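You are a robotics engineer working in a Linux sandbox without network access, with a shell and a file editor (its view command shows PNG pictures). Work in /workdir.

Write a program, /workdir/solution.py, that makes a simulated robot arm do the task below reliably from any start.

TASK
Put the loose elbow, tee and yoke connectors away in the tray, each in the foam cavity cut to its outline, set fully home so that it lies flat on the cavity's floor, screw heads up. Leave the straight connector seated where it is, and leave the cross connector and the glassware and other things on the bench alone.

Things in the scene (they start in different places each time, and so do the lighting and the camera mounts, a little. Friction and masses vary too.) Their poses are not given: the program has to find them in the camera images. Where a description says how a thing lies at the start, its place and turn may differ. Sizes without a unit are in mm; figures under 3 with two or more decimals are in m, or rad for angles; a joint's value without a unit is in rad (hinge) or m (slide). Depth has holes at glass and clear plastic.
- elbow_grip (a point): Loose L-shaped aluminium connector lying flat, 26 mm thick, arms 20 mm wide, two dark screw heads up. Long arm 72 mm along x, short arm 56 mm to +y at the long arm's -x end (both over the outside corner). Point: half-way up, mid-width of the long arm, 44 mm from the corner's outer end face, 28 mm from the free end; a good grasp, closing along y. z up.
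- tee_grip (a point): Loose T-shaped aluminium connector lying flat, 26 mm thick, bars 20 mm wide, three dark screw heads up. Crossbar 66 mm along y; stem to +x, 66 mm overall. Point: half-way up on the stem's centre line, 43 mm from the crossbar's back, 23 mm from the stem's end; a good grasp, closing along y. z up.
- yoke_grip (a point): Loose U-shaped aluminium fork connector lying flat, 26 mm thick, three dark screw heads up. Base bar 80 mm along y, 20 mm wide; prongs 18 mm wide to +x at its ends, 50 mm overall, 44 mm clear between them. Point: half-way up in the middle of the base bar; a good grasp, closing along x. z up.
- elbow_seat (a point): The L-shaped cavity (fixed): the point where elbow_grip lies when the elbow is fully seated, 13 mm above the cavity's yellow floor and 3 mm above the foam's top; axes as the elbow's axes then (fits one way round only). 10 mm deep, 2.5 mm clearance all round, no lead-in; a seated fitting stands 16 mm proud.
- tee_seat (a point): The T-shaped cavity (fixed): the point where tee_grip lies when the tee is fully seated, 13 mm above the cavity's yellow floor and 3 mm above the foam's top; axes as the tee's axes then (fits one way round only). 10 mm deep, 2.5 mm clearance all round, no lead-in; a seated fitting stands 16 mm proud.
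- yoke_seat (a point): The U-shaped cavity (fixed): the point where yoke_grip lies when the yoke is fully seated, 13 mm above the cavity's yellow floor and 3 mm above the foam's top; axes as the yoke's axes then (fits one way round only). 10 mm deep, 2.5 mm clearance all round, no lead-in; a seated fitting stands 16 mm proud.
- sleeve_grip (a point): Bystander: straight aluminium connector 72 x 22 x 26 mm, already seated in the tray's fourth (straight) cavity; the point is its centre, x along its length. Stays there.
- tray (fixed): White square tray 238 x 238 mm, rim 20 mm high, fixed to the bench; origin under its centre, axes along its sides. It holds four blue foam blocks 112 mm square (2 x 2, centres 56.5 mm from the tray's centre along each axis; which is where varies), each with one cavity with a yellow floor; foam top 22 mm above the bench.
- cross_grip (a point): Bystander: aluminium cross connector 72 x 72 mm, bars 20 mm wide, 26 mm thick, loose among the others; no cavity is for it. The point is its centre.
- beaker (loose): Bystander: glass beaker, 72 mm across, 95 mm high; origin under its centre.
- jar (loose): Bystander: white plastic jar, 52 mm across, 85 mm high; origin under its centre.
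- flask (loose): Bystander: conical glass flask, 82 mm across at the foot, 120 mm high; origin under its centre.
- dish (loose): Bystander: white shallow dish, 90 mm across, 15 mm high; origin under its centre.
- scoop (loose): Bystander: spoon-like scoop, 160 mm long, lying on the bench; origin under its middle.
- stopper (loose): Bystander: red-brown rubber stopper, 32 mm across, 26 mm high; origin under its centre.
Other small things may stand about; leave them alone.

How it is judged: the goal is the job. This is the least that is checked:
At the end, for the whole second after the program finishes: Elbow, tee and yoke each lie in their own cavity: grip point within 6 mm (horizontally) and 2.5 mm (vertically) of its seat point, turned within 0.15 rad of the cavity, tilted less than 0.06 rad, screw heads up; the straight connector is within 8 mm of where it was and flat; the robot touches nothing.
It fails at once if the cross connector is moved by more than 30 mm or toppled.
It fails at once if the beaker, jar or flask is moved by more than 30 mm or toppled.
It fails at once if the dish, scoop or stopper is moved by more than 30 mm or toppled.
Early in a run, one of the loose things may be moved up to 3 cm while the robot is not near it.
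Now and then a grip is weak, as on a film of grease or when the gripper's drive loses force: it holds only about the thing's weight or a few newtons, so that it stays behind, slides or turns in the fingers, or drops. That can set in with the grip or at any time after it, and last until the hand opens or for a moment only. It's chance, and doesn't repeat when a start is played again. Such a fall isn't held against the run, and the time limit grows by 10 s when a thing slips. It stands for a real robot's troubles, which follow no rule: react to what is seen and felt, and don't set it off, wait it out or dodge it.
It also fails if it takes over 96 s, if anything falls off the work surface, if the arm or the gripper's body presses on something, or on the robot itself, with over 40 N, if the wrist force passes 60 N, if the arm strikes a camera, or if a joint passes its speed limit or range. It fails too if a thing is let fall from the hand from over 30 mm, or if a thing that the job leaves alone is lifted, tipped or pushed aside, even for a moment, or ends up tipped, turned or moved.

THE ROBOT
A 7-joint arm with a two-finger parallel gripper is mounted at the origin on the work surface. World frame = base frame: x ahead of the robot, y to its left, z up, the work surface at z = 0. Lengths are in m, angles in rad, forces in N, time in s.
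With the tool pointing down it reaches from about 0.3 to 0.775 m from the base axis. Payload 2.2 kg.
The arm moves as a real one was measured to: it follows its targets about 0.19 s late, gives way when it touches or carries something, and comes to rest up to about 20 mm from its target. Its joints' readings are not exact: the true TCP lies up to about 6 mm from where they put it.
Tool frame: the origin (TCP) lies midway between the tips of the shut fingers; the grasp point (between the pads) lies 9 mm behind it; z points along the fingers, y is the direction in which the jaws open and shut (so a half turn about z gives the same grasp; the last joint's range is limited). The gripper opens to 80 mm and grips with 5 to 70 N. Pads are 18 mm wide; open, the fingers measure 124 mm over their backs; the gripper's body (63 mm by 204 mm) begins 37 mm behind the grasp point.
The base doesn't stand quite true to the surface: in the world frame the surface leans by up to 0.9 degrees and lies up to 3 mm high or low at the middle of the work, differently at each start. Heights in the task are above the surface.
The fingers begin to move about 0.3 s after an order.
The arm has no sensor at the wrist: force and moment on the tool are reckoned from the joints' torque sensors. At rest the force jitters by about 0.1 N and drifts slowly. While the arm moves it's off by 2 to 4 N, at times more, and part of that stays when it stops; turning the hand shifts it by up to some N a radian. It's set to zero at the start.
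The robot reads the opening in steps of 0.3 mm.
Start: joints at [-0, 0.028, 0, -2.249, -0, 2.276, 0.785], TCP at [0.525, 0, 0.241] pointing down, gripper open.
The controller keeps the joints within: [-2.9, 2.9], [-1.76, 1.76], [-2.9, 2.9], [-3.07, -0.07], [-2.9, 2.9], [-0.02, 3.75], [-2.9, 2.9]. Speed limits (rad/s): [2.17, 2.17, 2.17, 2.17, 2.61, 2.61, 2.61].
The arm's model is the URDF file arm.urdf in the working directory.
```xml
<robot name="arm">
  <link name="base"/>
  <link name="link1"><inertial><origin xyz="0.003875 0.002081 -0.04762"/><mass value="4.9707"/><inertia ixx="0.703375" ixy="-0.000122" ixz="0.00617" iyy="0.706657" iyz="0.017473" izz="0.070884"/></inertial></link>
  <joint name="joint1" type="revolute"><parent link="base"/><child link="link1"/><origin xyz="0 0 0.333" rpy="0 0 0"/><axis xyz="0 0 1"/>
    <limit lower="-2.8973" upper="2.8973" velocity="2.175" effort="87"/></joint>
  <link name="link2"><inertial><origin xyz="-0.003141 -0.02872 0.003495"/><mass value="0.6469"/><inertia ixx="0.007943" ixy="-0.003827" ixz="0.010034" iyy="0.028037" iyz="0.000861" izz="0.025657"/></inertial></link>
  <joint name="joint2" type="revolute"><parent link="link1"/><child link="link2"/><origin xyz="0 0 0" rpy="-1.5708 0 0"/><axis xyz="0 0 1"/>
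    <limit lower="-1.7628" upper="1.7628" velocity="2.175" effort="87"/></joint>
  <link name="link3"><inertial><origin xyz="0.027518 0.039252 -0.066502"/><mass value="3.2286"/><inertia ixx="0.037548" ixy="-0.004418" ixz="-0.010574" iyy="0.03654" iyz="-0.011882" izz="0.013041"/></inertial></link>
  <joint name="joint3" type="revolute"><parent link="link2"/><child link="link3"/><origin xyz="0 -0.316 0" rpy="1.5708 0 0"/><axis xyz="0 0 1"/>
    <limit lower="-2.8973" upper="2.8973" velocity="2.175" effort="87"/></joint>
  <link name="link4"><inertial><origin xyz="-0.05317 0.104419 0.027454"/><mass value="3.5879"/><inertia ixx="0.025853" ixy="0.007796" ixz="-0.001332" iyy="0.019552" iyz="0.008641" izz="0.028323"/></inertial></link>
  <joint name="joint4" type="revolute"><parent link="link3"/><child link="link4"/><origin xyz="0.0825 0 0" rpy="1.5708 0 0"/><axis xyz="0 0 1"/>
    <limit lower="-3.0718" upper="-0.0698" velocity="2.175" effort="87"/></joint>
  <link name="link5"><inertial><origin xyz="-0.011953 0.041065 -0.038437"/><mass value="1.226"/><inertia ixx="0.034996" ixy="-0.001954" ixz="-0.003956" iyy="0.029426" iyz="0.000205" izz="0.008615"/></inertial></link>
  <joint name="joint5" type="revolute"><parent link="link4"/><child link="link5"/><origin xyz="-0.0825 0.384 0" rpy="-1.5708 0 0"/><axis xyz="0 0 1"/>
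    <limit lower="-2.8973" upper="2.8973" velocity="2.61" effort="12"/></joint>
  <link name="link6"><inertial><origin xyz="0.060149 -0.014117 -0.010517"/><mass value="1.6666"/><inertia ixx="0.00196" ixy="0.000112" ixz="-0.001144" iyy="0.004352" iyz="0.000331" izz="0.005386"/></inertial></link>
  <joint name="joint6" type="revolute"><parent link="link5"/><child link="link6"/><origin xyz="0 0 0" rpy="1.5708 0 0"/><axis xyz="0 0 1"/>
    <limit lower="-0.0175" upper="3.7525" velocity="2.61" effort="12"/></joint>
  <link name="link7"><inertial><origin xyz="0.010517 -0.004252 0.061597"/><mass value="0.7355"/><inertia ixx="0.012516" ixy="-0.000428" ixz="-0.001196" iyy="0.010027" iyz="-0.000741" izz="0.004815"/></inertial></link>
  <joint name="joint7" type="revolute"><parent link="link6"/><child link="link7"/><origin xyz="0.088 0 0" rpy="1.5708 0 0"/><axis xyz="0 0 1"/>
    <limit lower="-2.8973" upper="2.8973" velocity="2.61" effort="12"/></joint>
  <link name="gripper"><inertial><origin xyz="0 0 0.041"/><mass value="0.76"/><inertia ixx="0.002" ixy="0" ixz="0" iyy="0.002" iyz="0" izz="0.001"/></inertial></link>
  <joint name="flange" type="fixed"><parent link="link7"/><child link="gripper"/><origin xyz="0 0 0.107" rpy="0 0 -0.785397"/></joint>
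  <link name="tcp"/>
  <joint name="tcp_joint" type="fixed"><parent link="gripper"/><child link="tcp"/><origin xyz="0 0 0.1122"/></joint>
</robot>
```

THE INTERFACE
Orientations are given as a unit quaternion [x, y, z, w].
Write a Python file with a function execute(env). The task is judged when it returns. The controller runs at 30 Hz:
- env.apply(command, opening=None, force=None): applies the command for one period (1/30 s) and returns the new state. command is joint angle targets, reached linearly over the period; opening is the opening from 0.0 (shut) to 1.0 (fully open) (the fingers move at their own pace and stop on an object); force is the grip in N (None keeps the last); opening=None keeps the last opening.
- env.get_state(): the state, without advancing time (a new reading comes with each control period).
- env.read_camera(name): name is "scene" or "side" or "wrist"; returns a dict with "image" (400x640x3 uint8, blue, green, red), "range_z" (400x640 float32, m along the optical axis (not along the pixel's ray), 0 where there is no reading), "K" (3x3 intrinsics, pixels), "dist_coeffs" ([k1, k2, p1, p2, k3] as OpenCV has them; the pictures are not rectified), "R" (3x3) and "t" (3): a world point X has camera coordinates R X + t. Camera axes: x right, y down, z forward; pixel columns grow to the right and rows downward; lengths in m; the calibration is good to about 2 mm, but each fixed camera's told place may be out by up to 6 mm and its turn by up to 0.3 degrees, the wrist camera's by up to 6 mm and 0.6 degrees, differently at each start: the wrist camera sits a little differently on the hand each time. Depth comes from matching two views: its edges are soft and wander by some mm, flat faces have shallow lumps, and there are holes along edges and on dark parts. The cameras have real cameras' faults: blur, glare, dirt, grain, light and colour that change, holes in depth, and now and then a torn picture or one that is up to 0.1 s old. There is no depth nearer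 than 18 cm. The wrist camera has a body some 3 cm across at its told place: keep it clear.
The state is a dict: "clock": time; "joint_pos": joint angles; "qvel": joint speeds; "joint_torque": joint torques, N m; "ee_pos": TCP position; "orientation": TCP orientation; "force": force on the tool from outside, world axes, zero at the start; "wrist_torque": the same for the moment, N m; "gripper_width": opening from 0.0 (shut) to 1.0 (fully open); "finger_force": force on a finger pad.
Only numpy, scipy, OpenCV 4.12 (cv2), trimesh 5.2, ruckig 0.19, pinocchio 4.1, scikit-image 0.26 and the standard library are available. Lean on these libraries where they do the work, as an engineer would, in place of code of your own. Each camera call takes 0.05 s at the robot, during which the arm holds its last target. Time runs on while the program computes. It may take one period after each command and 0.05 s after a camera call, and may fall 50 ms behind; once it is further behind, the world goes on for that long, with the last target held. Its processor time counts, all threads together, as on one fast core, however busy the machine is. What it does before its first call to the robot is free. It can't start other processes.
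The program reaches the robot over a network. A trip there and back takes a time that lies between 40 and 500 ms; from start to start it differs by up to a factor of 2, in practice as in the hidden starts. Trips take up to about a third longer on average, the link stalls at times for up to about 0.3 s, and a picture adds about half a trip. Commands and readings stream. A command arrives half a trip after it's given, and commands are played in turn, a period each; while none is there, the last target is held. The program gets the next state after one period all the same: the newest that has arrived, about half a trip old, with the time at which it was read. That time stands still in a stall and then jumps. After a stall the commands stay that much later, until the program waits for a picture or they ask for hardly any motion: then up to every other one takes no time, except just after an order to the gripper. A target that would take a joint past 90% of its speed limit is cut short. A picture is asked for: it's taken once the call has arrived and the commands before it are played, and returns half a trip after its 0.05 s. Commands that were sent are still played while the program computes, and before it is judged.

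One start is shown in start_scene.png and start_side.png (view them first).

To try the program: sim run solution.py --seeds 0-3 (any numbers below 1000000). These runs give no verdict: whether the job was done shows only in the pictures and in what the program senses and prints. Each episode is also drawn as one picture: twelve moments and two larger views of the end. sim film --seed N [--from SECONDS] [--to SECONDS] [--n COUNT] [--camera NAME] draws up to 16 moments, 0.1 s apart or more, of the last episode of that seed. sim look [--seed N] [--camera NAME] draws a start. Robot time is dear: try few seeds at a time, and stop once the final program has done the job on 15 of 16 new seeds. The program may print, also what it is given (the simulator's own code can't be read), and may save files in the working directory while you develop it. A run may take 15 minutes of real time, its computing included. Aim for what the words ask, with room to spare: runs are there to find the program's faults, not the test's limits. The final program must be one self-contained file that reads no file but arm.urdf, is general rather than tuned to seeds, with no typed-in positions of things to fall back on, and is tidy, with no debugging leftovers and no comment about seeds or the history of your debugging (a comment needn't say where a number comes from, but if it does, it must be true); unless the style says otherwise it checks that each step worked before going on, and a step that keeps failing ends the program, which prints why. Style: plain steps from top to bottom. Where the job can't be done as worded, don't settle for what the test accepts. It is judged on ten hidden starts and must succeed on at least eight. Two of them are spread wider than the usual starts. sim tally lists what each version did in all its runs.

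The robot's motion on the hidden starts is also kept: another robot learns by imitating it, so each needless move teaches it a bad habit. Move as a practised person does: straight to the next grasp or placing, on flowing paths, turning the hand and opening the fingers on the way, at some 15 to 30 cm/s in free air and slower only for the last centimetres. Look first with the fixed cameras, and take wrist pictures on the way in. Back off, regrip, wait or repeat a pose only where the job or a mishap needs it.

```bash
cd /workdir; ls -la; sim --help; nproc; python -V
```

View /workdir/start_scene.png

View /workdir/start_side.png

```text
total 704
drwxr-xr-x  3 agent agent   4096 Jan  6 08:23 .
drwxr-xr-x 23 root  root    4096 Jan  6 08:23 ..
-rw-r--r--  1 agent agent   3571 Jan  1  1970 arm.urdf
drwxr-xr-x  2 agent agent   4096 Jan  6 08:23 pics
-rw-r--r--  1 agent agent 426746 Jan  1  1970 start_scene.png
-rw-r--r--  1 agent agent 273269 Jan  1  1970 start_side.png
usage: sim [-h] {run,look,film,tally} ...

positional arguments:
  {run,look,film,tally}

options:
  -h, --help            show this help message and exit
4
Python 3.13.15
```

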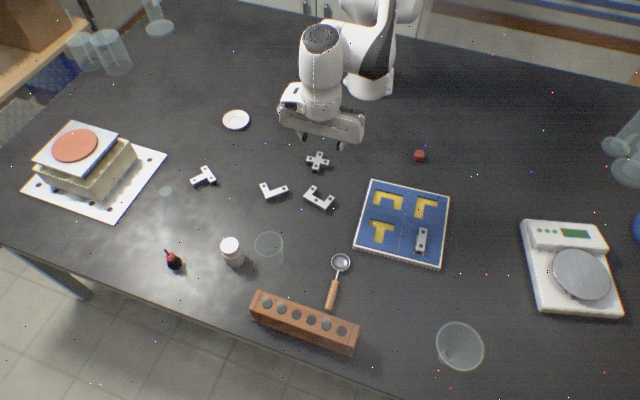

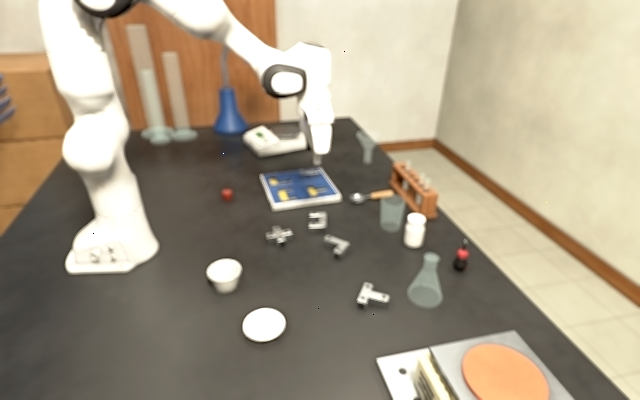

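```bash
cd /workdir; for c in run look film tally; do sim $c --help; done; ls pics; sim tally
```

```text
usage: sim run [-h] [--seeds SEEDS] [--film] program

positional arguments:
  program

options:
  -h, --help     show this help message and exit
  --seeds SEEDS
  --film
usage: sim look [-h] [--seed SEED] [--camera CAMERA]

options:
  -h, --help       show this help message and exit
  --seed SEED
  --camera CAMERA
usage: sim film [-h] [--seed SEED] [--from START] [--to STOP] [--n N]
                [--camera CAMERA]

options:
  -h, --help       show this help message and exit
  --seed SEED
  --from START
  --to STOP
  --n N
  --camera CAMERA
usage: sim tally [-h] [program]

positional arguments:
  program

options:
  -h, --help  show this help message and exit
no runs yet
```

```bash
cd /workdir; for s in 1 2 3 4 5 6; do sim look --seed $s --camera scene; done; sim look --seed 1 --camera wrist; ls pics
```

```text
picture: /workdir/pics/look_1.png
picture: /workdir/pics/look_2.png
picture: /workdir/pics/look_3.png
picture: /workdir/pics/look_4.png
picture: /workdir/pics/look_5.png
picture: /workdir/pics/look_6.png
picture: /workdir/pics/look_7.png
look_1.png
look_2.png
look_3.png
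look_4.png
look_5.png
look_6.png
look_7.png
```

```bash
cd /workdir; python -c "
import cv2,numpy as np
I=[cv2.imread(f'pics/look_{i}.png') for i in range(1,8)]
print([i.shape for i in I])
cv2.imwrite('m.png',np.vstack([np.hstack(I[k:k+2]) for k in (0,2,4)]))"
```

View /workdir/m.png

View /workdir/pics/look_7.png

```text
[(400, 640, 3), (400, 640, 3), (400, 640, 3), (400, 640, 3), (400, 640, 3), (400, 640, 3), (400, 640, 3)]
```

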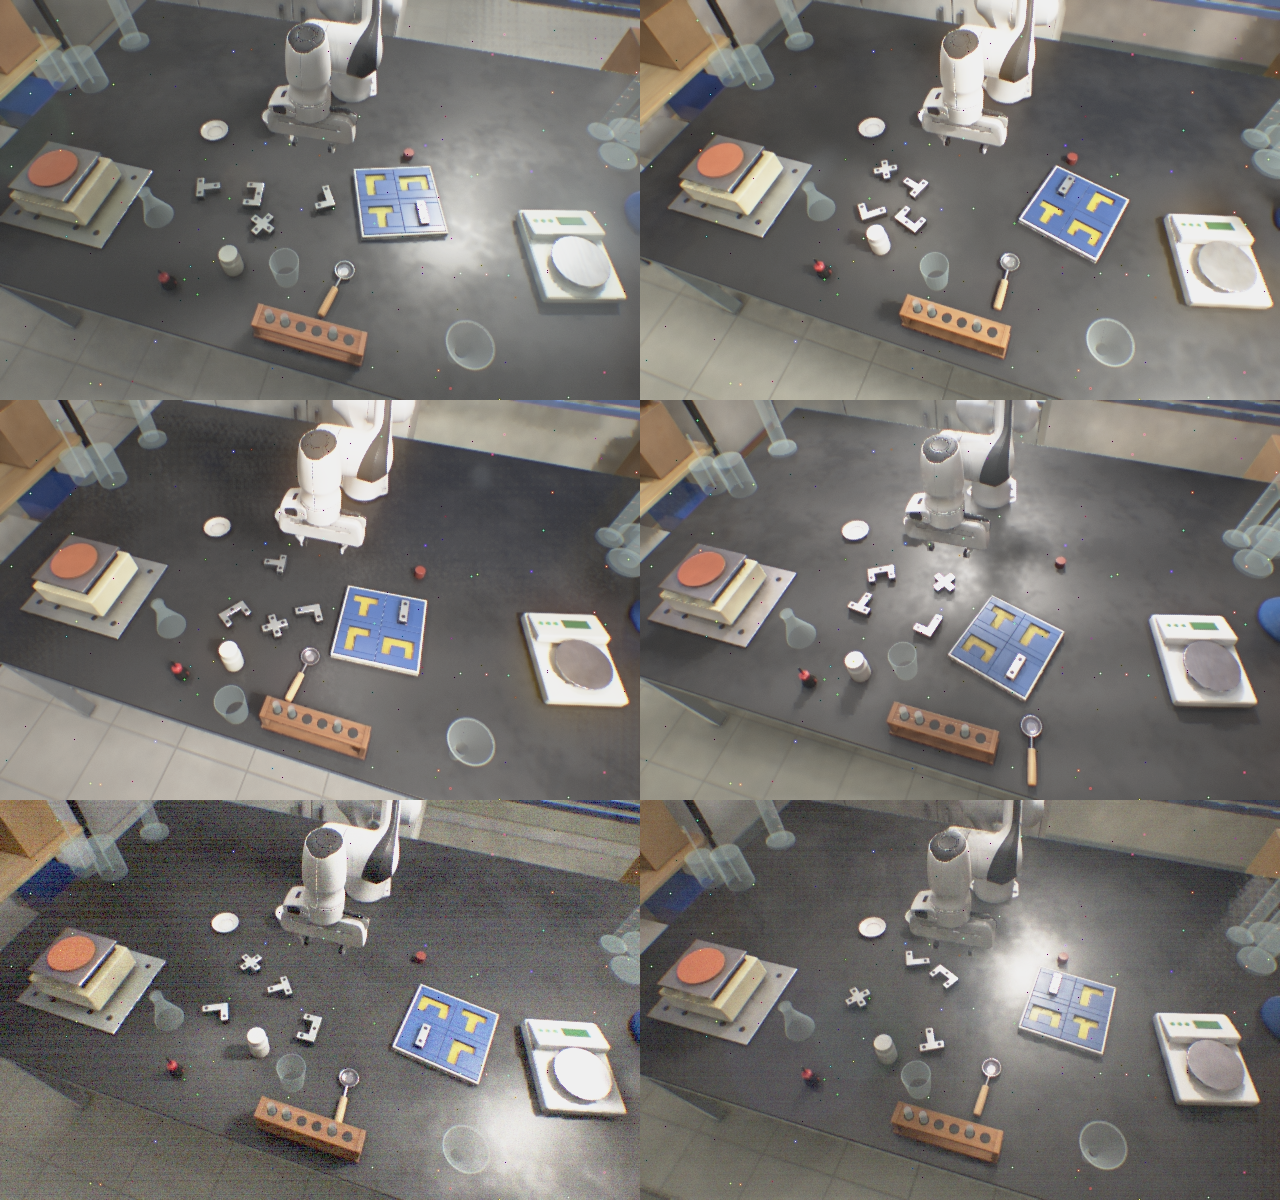

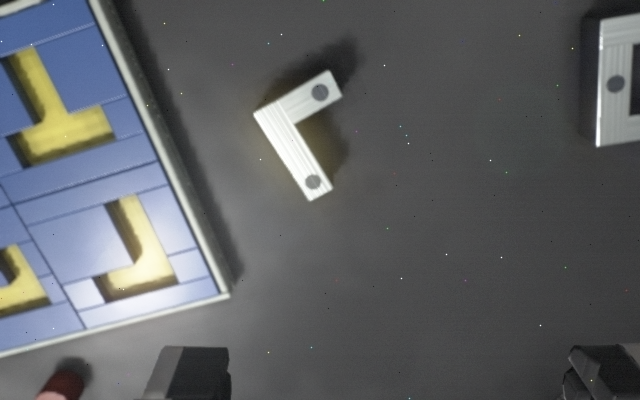

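```bash
cd /workdir; mkdir -p data; cat > collect.py <<'E'
import numpy as np, pinocchio as pin, pickle, time
from scipy.spatial.transform import Rotation as Rot
M=pin.buildModelFromUrdf('arm.urdf'); D=M.createData(); F=M.getFrameId('tcp')
Q0=np.array([0,0.028,0,-2.249,0,2.276,0.785])
def fk(q):
    pin.framesForwardKinematics(M,D,q); return D.oMf[F].copy()
def down(yaw): return Rot.from_euler('z',yaw).as_matrix()@np.diag([1.,-1,-1])
def ik(p,R,q):
    q=q.copy()
    for i in range(10):
        T=fk(q); e=np.r_[p-T.translation,pin.log3(R@T.rotation.T)]
        J=pin.computeFrameJacobian(M,D,q,F,pin.LOCAL_WORLD_ALIGNED)
        J[:,2]=0
        q+=np.linalg.pinv(J)@e
    return q
def execute(env):
    log=[];pics=[]
    s=env.get_state(); print(s)
    def cam(n):
        a=env.get_state(); c=env.read_camera(n); b=env.get_state(); pics.append((n,c,a,b,len(log))); print(n,a['clock'],b['clock'],list(c.keys()))
    for n in ('scene','side','wrist','scene'): cam(n)
    q=np.array(s['joint_pos']); cur=np.r_[fk(q).translation,0]
    def go(t,T,hold=30,op=None):
        nonlocal q,cur
        t=np.array(t);n=int(T*30)
        for i in range(1,n+hold+1):
            u=min(1,i/n);u=u**3*(10-15*u+6*u*u);x=cur+(t-cur)*u
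            q=ik(x[:3],down(x[3]),q); log.append((q,x,env.apply(q,op)))
        cur=t
    go([.5,-.15,.2,0],1.2);cam('wrist')
    go([.5,-.12,.16,1.2],1.4,op=0.5);cam('wrist')
    go([.5,.22,.2,0],2,op=0.3);cam('wrist');cam('scene')
    go([.5,.22,.14,-1.2],1.4,hold=60);cam('wrist')
    pickle.dump((log,pics),open('data/c_%d.pkl'%(time.time()*1000),'wb'))
E
sim run collect.py --seeds 1-3; ls data
```

```text
seed 1: ran (14.37 s)
  peaks (forces smoothed over 0.04 s; joint_speed as a share of its limit): {'wrist_N': 1.24, 'joint_speed': 0.67}
  printed:
    {'clock': 0.0, 'joint_pos': array([-9.94039028e-05,  3.03139256e-02,  1.00403656e-04, -2.24911347e+00,
            2.83433439e-07,  2.27644797e+00,  7.85399371e-01]), 'qvel': array([-1.11893256e-03,  4.50053398e-05,  1.59203363e-03,  9.24299430e-04,
            7.61371421e-04,  8.91783882e-04,  6.12394942e-04]), 'joint_torque': array([-3.92267443e-04, -2.93060353e+01,  5.35673031e-02,  2.13592425e+01,
            4.89589572e-01,  2.41492764e+00,  4.92207464e-02]), 'ee_pos': array([5.24630278e-01, 8.15567869e-07, 2.39626215e-01]), 'orientation': array([ 9.99998890e-01, -7.95284879e-07, -1.48970916e-03, -1.62684433e-06]), 'force': array([0., 0., 0.]), 'wrist_torque': array([ 0.00324162, -0.00741669,  0.0021943 ]), 'finger_force': 0.0, 'gripper_width': 0.9991801242236025}
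    scene 0.0 0.175 ['image', 'range_z', 'K', 'dist_coeffs', 'R', 't']
    side 0.175 0.3667 ['image', 'range_z', 'K', 'dist_coeffs', 'R', 't']
    wrist 0.3667 0.575 ['image', 'range_z', 'K', 'dist_coeffs', 'R', 't']
    scene 0.575 0.7917 ['image', 'range_z', 'K', 'dist_coeffs', 'R', 't']
    wrist 3.0167 3.25 ['image', 'range_z', 'K', 'dist_coeffs', 'R', 't']
    wrist 5.6583 5.8917 ['image', 'range_z', 'K', 'dist_coeffs', 'R', 't']
    wrist 8.9 9.15 ['image', 'range_z', 'K', 'dist_coeffs', 'R', 't']
    scene 9.15 9.375 ['image', 'range_z', 'K', 'dist_coeffs', 'R', 't']
    wrist 12.775 12.9917 ['image', 'range_z', 'K', 'dist_coeffs', 'R', 't']
seed 2: ran (14.89 s)
  peaks (forces smoothed over 0.04 s; joint_speed as a share of its limit): {'wrist_N': 1.26, 'joint_speed': 0.67}
  printed:
    {'clock': 0.0, 'joint_pos': array([-9.71471222e-05,  3.02732125e-02,  1.01493043e-04, -2.24913240e+00,
           -1.73717728e-06,  2.27644284e+00,  7.85400612e-01]), 'qvel': array([ 7.92143874e-04,  3.04355994e-04,  8.32250569e-04, -2.02649211e-03,
            3.69347182e-04,  2.67641229e-04, -7.16151227e-06]), 'joint_torque': array([ -0.3156513 , -29.64933718,  -0.27366208,  21.18418657,
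             0.47823641,   2.38485042,   0.03440518]), 'ee_pos': array([5.24625250e-01, 2.35167974e-06, 2.39638934e-01]), 'orientation': array([ 9.99998903e-01,  9.13648119e-07, -1.48138891e-03, -8.69841056e-07]), 'force': array([0., 0., 0.]), 'wrist_torque': array([ 0.00081639,  0.00425917, -0.0023197 ]), 'finger_force': 0.0, 'gripper_width': 0.9991801242236025}
    scene 0.0 0.25 ['image', 'range_z', 'K', 'dist_coeffs', 'R', 't']
    side 0.25 0.5 ['image', 'range_z', 'K', 'dist_coeffs', 'R', 't']
    wrist 0.5 0.7417 ['image', 'range_z', 'K', 'dist_coeffs', 'R', 't']
    scene 0.7417 1.0333 ['image', 'range_z', 'K', 'dist_coeffs', 'R', 't']
    wrist 3.2333 3.5 ['image', 'range_z', 'K', 'dist_coeffs', 'R', 't']
    wrist 5.9083 6.175 ['image', 'range_z', 'K', 'dist_coeffs', 'R', 't']
    wrist 9.175 9.4583 ['image', 'range_z', 'K', 'dist_coeffs', 'R', 't']
    scene 9.4583 9.8083 ['image', 'range_z', 'K', 'dist_coeffs', 'R', 't']
    wrist 13.1917 13.525 ['image', 'range_z', 'K', 'dist_coeffs', 'R', 't']
seed 3: ran (14.88 s)
  peaks (forces smoothed over 0.04 s; joint_speed as a share of its limit): {'wrist_N': 1.2, 'joint_speed': 0.66}
  printed:
    {'clock': 0.0, 'joint_pos': array([-9.87442113e-05,  3.02429735e-02,  9.96288025e-05, -2.24914761e+00,
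            2.84650609e-06,  2.27644398e+00,  7.85401224e-01]), 'qvel': array([ 1.50074321e-04,  8.88679375e-04,  1.56144113e-04, -7.17446139e-04,
            3.69007823e-04, -1.12548262e-03,  9.69422764e-05]), 'joint_torque': array([ -0.10875251, -29.90962042,  -0.08052221,  21.04115903,
             0.47079743,   2.37077378,   0.05320081]), 'ee_pos': array([5.24622137e-01, 1.03390500e-06, 2.39648318e-01]), 'orientation': array([ 9.99998915e-01, -2.61167050e-06, -1.47330516e-03, -2.58458670e-06]), 'force': array([0., 0., 0.]), 'wrist_torque': array([-0.00215744, -0.00299923, -0.00458635]), 'finger_force': 0.0, 'gripper_width': 0.9991801242236025}
    scene 0.0 0.2083 ['image', 'range_z', 'K', 'dist_coeffs', 'R', 't']
    side 0.2083 0.4667 ['image', 'range_z', 'K', 'dist_coeffs', 'R', 't']
    wrist 0.4667 0.7083 ['image', 'range_z', 'K', 'dist_coeffs', 'R', 't']
    scene 0.7083 1.025 ['image', 'range_z', 'K', 'dist_coeffs', 'R', 't']
    wrist 3.225 3.5 ['image', 'range_z', 'K', 'dist_coeffs', 'R', 't']
    wrist 5.8917 6.175 ['image', 'range_z', 'K', 'dist_coeffs', 'R', 't']
    wrist 9.2 9.5083 ['image', 'range_z', 'K', 'dist_coeffs', 'R', 't']
    scene 9.5083 9.8167 ['image', 'range_z', 'K', 'dist_coeffs', 'R', 't']
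    wrist 13.2333 13.4917 ['image', 'range_z', 'K', 'dist_coeffs', 'R', 't']
seed 1 drawn, picture: /workdir/pics/film_3_1.png
seed 2 drawn, picture: /workdir/pics/film_3_2.png
seed 3 drawn, picture: /workdir/pics/film_3_3.png
3 run
c_1799223929132.pkl
c_1799223929167.pkl
c_1799223929227.pkl
```

```bash
cd /workdir; cat > an.py <<'E'
import pickle,glob,numpy as np,cv2
from collect import *
np.set_printoptions(precision=4,suppress=True,linewidth=160)
for k,f in enumerate(sorted(glob.glob('data/c_*'))):
    log,pics=pickle.load(open(f,'rb'))
    rows=[]
    for n,c,a,b,i in pics:
        R,t=c['R'],c['t']
        if k==0 and i==0: print(n,c['K'],c['dist_coeffs'],-R.T@t,R)
        if n=='wrist':
            T=fk(b['joint_pos']); print('cam in tool',T.rotation.T@(-R.T@t-T.translation),Rot.from_matrix(T.rotation.T@R.T).as_rotvec())
            if i: print('  err',b['ee_pos']-log[i-1][1][:3],b['joint_pos']-log[i-1][0],b['force'])
        z=c['range_z'];v,u=np.mgrid[:400,:640]
        xy=cv2.undistortPoints(np.stack([u,v],-1).reshape(-1,1,2).astype('f4'),c['K'],np.array(c['dist_coeffs'])).reshape(400,640,2)
        P=(np.dstack([xy*z[...,None],z])-t)@R
        h=cv2.applyColorMap(np.clip((P[...,2]+.015)/.06*255,0,255).astype('u1'),cv2.COLORMAP_TURBO);h[z==0]=0
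        rows.append(np.hstack([c['image'],h]))
    cv2.imwrite(f'a{k}.png',np.vstack(rows[:3]));cv2.imwrite(f'b{k}.png',np.vstack([rows[i] for i in (4,5,6,8)]))
E
python an.py
```

View /workdir/a0.png

View /workdir/b0.png

View /workdir/b1.png

```text
scene [[385.0167   0.     322.5444]
 [  0.     385.1333 201.2722]
 [  0.       0.       1.    ]] [ 0.0059 -0.0444 -0.0001 -0.0001  0.03  ] [1.1319 0.1969 0.9691] [[-0.2934  0.956  -0.0055]
 [ 0.8024  0.2431 -0.545 ]
 [-0.5197 -0.1644 -0.8384]]
side [[397.3   0.  322.7]
 [  0.  397.3 207.2]
 [  0.    0.    1. ]] [0.0292 0.     0.     0.     0.    ] [ 0.2854 -1.0118  0.6403] [[ 0.9733 -0.2282  0.0236]
 [-0.0912 -0.4791 -0.873 ]
 [ 0.2105  0.8476 -0.4871]]
wrist [[490.5    0.   316.42]
 [  0.   490.5  177.2 ]
 [  0.     0.     1.  ]] [-0.  0.  0.  0.  0.] [0.6096 0.024  0.3323] [[-0.0005 -1.     -0.0003]
 [-0.9229  0.0003  0.385 ]
 [-0.385   0.0004 -0.9229]]
cam in tool [ 0.0847 -0.0239 -0.0929] [-0.3075 -0.308   1.5492]
scene [[385.0167   0.     322.5444]
 [  0.     385.1333 201.2722]
 [  0.       0.       1.    ]] [ 0.0059 -0.0444 -0.0001 -0.0001  0.03  ] [1.1319 0.1969 0.9691] [[-0.2934  0.956  -0.0055]
 [ 0.8024  0.2431 -0.545 ]
 [-0.5197 -0.1644 -0.8384]]
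cam in tool [ 0.0847 -0.0239 -0.0929] [-0.3075 -0.308   1.5492]
  err [-0.0022  0.002  -0.0018] [ 0.0102  0.0013 -0.0076 -0.0003  0.     -0.011   0.0246] [ 0.0504 -0.3246 -1.6215]
cam in tool [ 0.0847 -0.024  -0.0929] [-0.3075 -0.308   1.5492]
  err [-0.0015 -0.001  -0.0008] [-0.0005  0.0037 -0.0021  0.0067  0.     -0.0174  0.0215] [-1.243  -0.4216 -1.059 ]
cam in tool [ 0.0847 -0.0239 -0.0929] [-0.3075 -0.308   1.5492]
  err [-0.0031 -0.002  -0.0042] [-0.0068 -0.009   0.0057 -0.03    0.      0.0375 -0.021 ] [-1.0262 -0.6892 -1.9053]
cam in tool [ 0.0847 -0.024  -0.0929] [-0.3075 -0.308   1.5492]
  err [-0.004  -0.0022 -0.002 ] [-0.0068 -0.0008  0.0057 -0.0032  0.0001 -0.0143 -0.0206] [-0.6416 -2.1602 -1.203 ]
cam in tool [ 0.0847 -0.0239 -0.0929] [-0.3075 -0.308   1.5492]
cam in tool [ 0.0847 -0.0239 -0.0929] [-0.3075 -0.308   1.5492]
  err [-0.0022  0.002  -0.0018] [ 0.0104  0.0015 -0.0077 -0.0001  0.     -0.0111  0.0246] [ 0.0797  2.383  -0.539 ]
cam in tool [ 0.0847 -0.0239 -0.0929] [-0.3075 -0.3081  1.5492]
  err [-0.0015 -0.001  -0.0008] [-0.0005  0.0038 -0.0021  0.0069  0.     -0.0174  0.0215] [2.6445 6.0556 2.2542]
cam in tool [ 0.0847 -0.0239 -0.0929] [-0.3075 -0.308   1.5492]
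  err [-0.0031 -0.002  -0.0042] [-0.0069 -0.009   0.0058 -0.03    0.      0.0375 -0.021 ] [ 0.0224 -0.0279  1.2956]
cam in tool [ 0.0847 -0.0239 -0.0929] [-0.3075 -0.308   1.5492]
  err [-0.004  -0.0022 -0.0024] [-0.0069 -0.0001  0.0058 -0.0032  0.0001 -0.0138 -0.0206] [-5.3828  0.3051  0.8265]
cam in tool [ 0.0847 -0.0239 -0.0929] [-0.3075 -0.308   1.5492]
cam in tool [ 0.0847 -0.0239 -0.0929] [-0.3075 -0.308   1.5492]
  err [-0.0021  0.0022 -0.0017] [ 0.0113  0.0014 -0.0083  0.      0.     -0.0113  0.0248] [ 1.0003  0.2999 -0.5946]
cam in tool [ 0.0847 -0.0239 -0.0929] [-0.3075 -0.308   1.5492]
  err [-0.0015 -0.0011 -0.0003] [-0.0006  0.0028 -0.0021  0.007   0.     -0.0182  0.0214] [-1.0064  1.1231  1.8809]
cam in tool [ 0.0847 -0.0239 -0.0929] [-0.3075 -0.308   1.5492]
  err [-0.0031 -0.002  -0.0042] [-0.0069 -0.009   0.0058 -0.03    0.      0.0375 -0.021 ] [ 0.3455 -2.15   -0.1647]
cam in tool [ 0.0847 -0.0239 -0.093 ] [-0.3075 -0.308   1.5492]
  err [-0.004  -0.0022 -0.0022] [-0.0069 -0.0003  0.0058 -0.0032  0.0001 -0.014  -0.0206] [-2.1065 -2.6031  1.2374]
```

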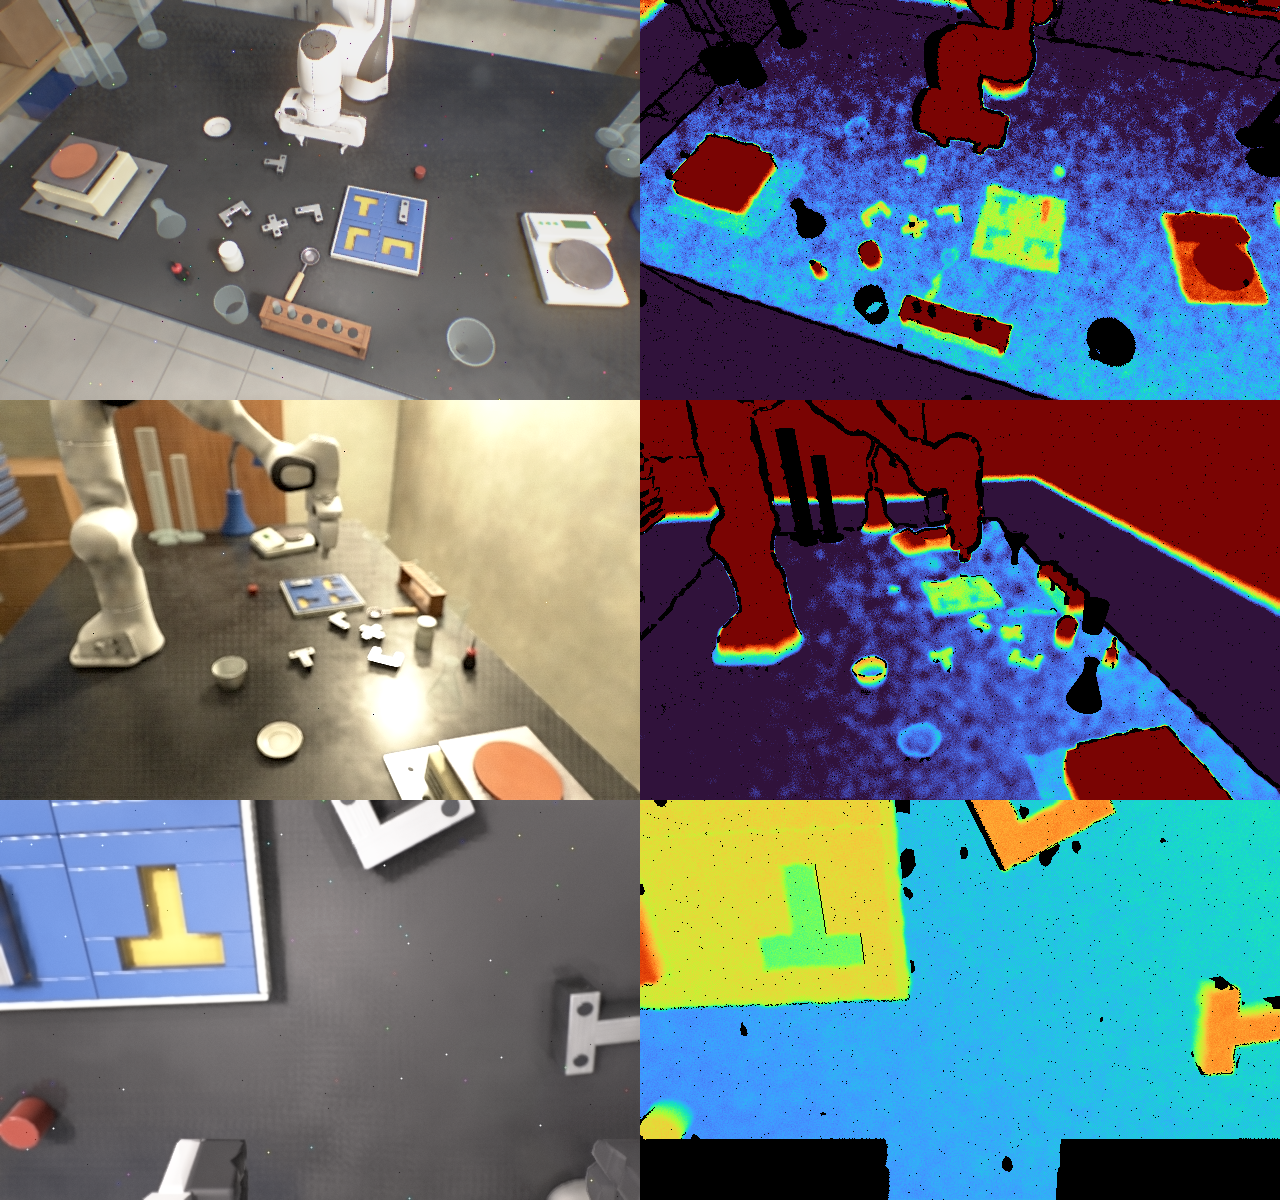

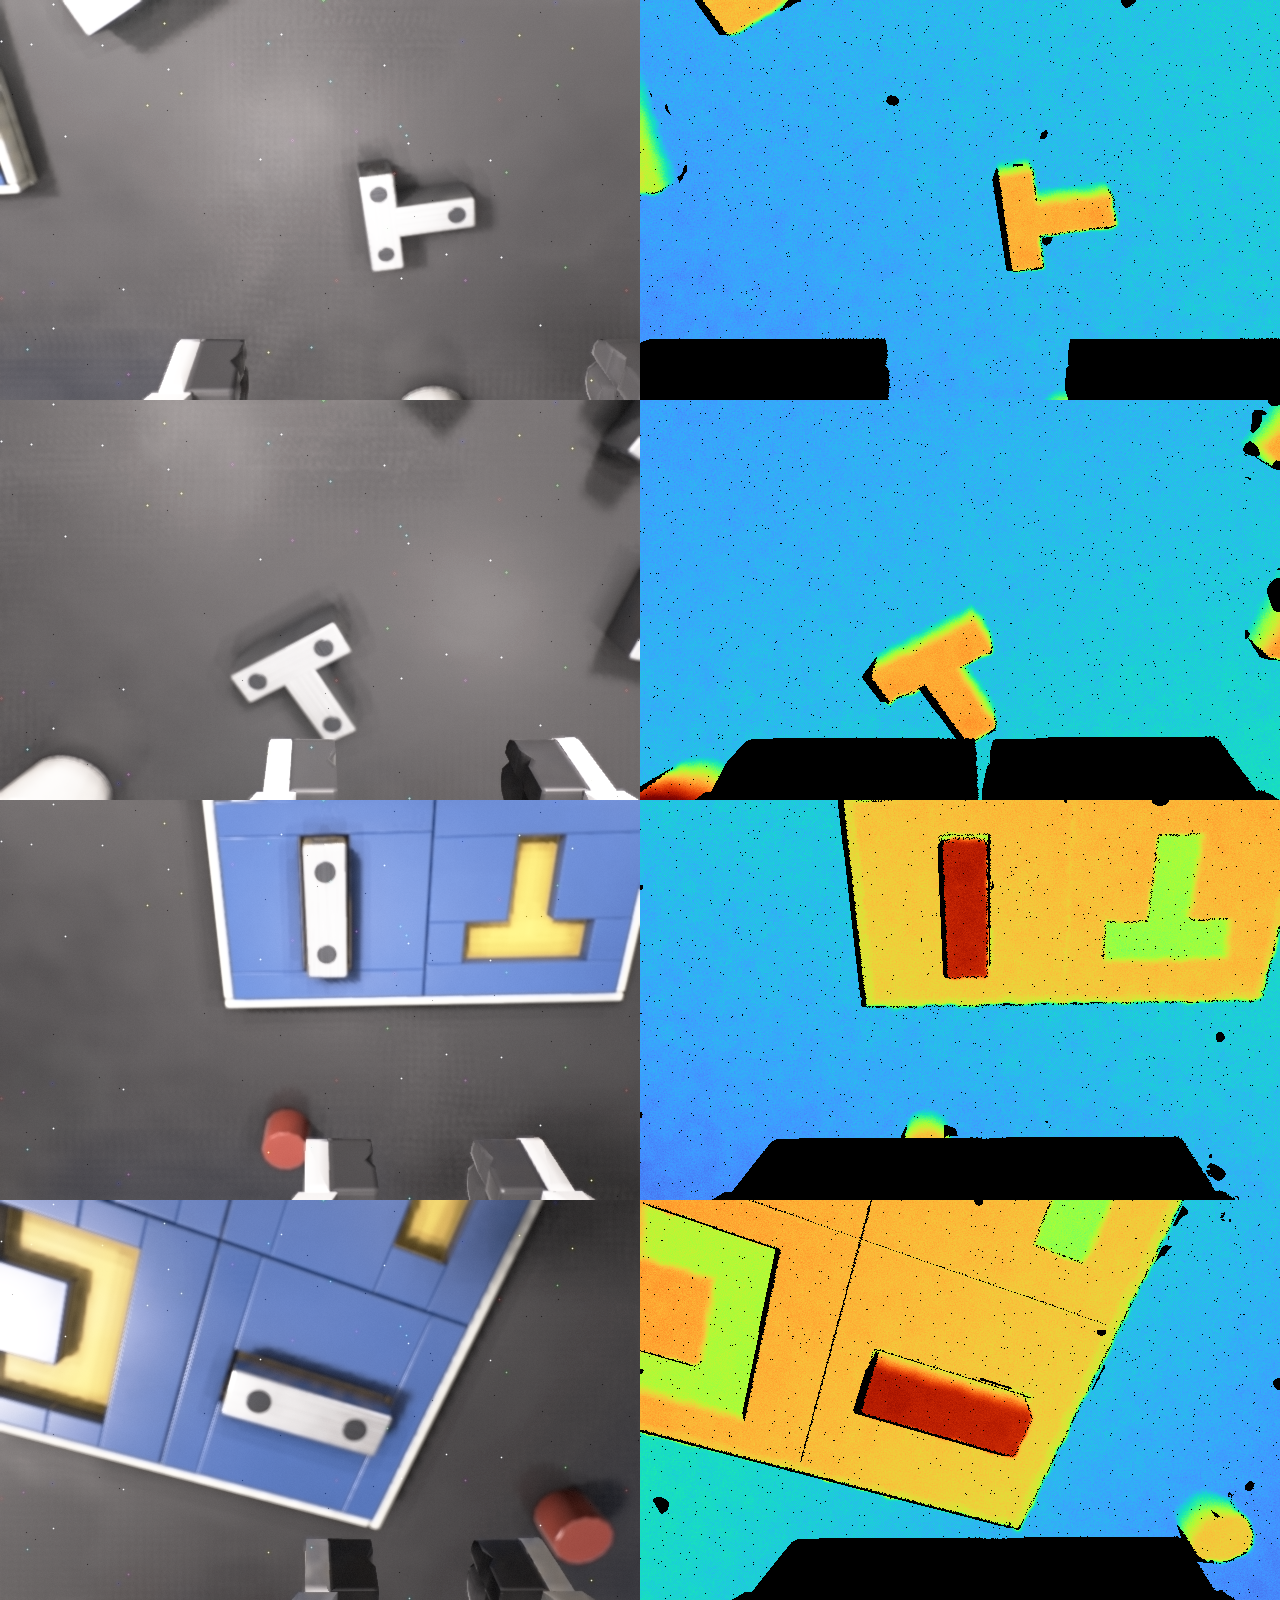

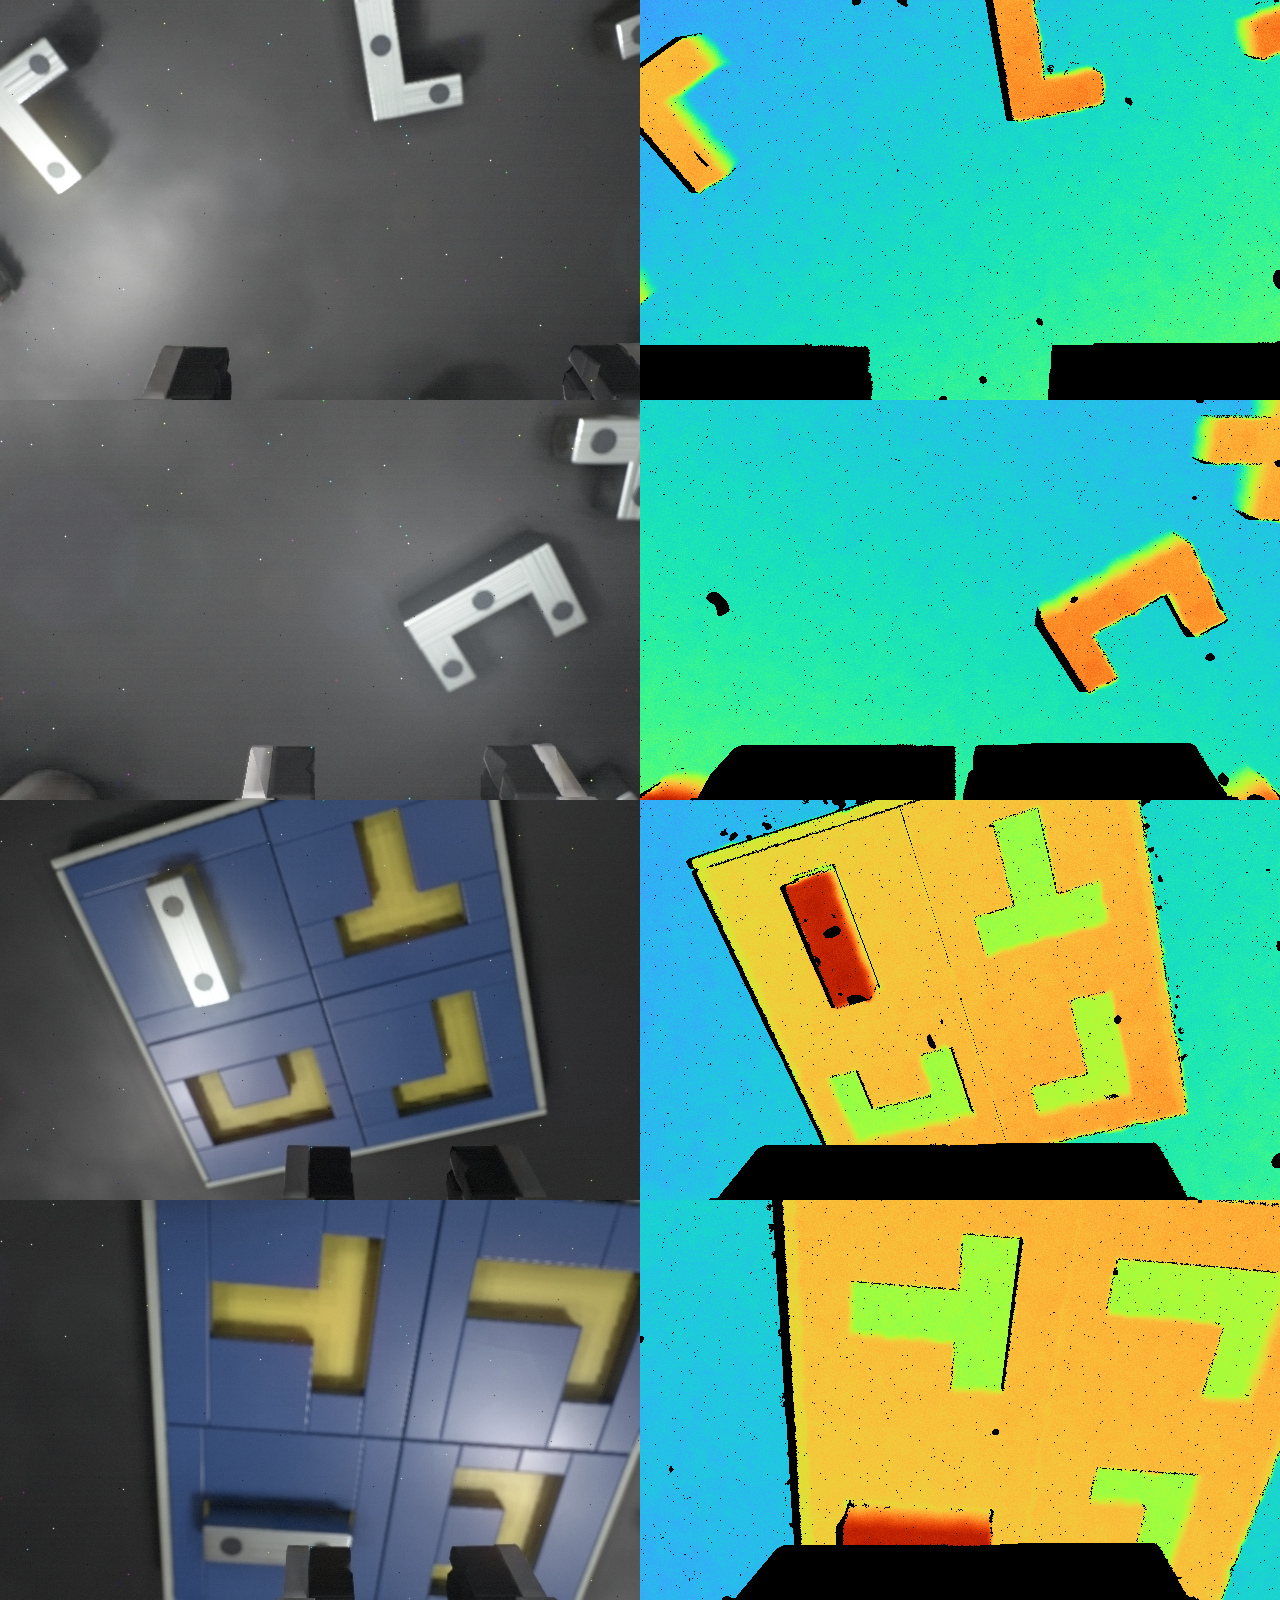

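```bash
cd /workdir; python -c "import matplotlib" ; cat > plot.py <<'E'
import numpy as np,cv2
def plot(panels,fn,W=1400,H=170):
    out=[];cols=[(200,0,0),(0,0,220),(0,150,0),(0,150,200),(150,0,150),(0,0,0),(120,120,0)]
    for title,series in panels:
        im=np.full((H,W,3),255,'u1')
        x0=min(np.min(s[0]) for s in series);x1=max(np.max(s[0]) for s in series)
        y0=min(np.min(s[1]) for s in series);y1=max(np.max(s[1]) for s in series)+1e-9
        X=lambda x:(60+(x-x0)/(x1-x0)*(W-70));Y=lambda y:(H-12-(y-y0)/(y1-y0)*(H-24))
        for t in range(int(np.ceil(x0)),int(x1)+1):
            cv2.line(im,(int(X(t)),0),(int(X(t)),H),(225,225,225));cv2.putText(im,str(t),(int(X(t)),H-2),0,.35,(0,0,0))
        if y0<0<y1: cv2.line(im,(60,int(Y(0))),(W,int(Y(0))),(180,180,180))
        for s,c in zip(series,cols): cv2.polylines(im,[np.c_[X(np.array(s[0])),Y(np.array(s[1]))].astype('i4')],False,c,1,cv2.LINE_AA)
        cv2.putText(im,'%.4g'%y1,(0,14),0,.4,(0,0,0));cv2.putText(im,'%.4g'%y0,(0,H-10),0,.4,(0,0,0));cv2.putText(im,title,(0,H//2),0,.45,(0,0,0));im[-1]=0
        out.append(im)
    cv2.imwrite(fn,np.vstack(out))
E
cat > an2.py <<'E'
import pickle,glob,numpy as np
from plot import plot
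log,pics=pickle.load(open(sorted(glob.glob('data/c_*'))[0],'rb'))
q=np.array([l[0] for l in log]);m=np.array([l[2]['joint_pos'] for l in log]);t=np.arange(len(q))/30
print(np.round([l[2]['clock'] for l in log][:80],3))
P=[(f'j{j+1}',[(t,q[:,j]),(t,m[:,j])]) for j in range(7)]
P.append(('F',[(t,[l[2]['force'][k] for l in log]) for k in range(3)]))
P.append(('w',[(t,[l[2]['gripper_width'] for l in log])]))
plot(P,'p.png')
E
python an2.py
```

View /workdir/p.png

```text
[1.058 1.1   1.133 1.158 1.192 1.217 1.25  1.3   1.333 1.367 1.4   1.433
 1.467 1.475 1.508 1.567 1.6   1.625 1.658 1.7   1.733 1.758 1.792 1.817
 1.85  1.892 1.925 1.933 1.967 2.    2.033 2.092 2.125 2.142 2.175 2.225
 2.258 2.3   2.333 2.358 2.392 2.433 2.467 2.492 2.525 2.55  2.583 2.617
 2.65  2.667 2.7   2.767 2.8   2.833 2.867 2.9   2.933 2.95  2.983 3.025
 3.058 3.1   3.133 3.158 3.192 3.225 3.55  3.583 3.6   3.625 3.658 3.7
 3.733 3.767 3.8   3.833 3.867 3.892 3.925 3.975]
Traceback (most recent call last):
  File "<string>", line 1, in <module>
    import matplotlib
ModuleNotFoundError: No module named 'matplotlib'
```

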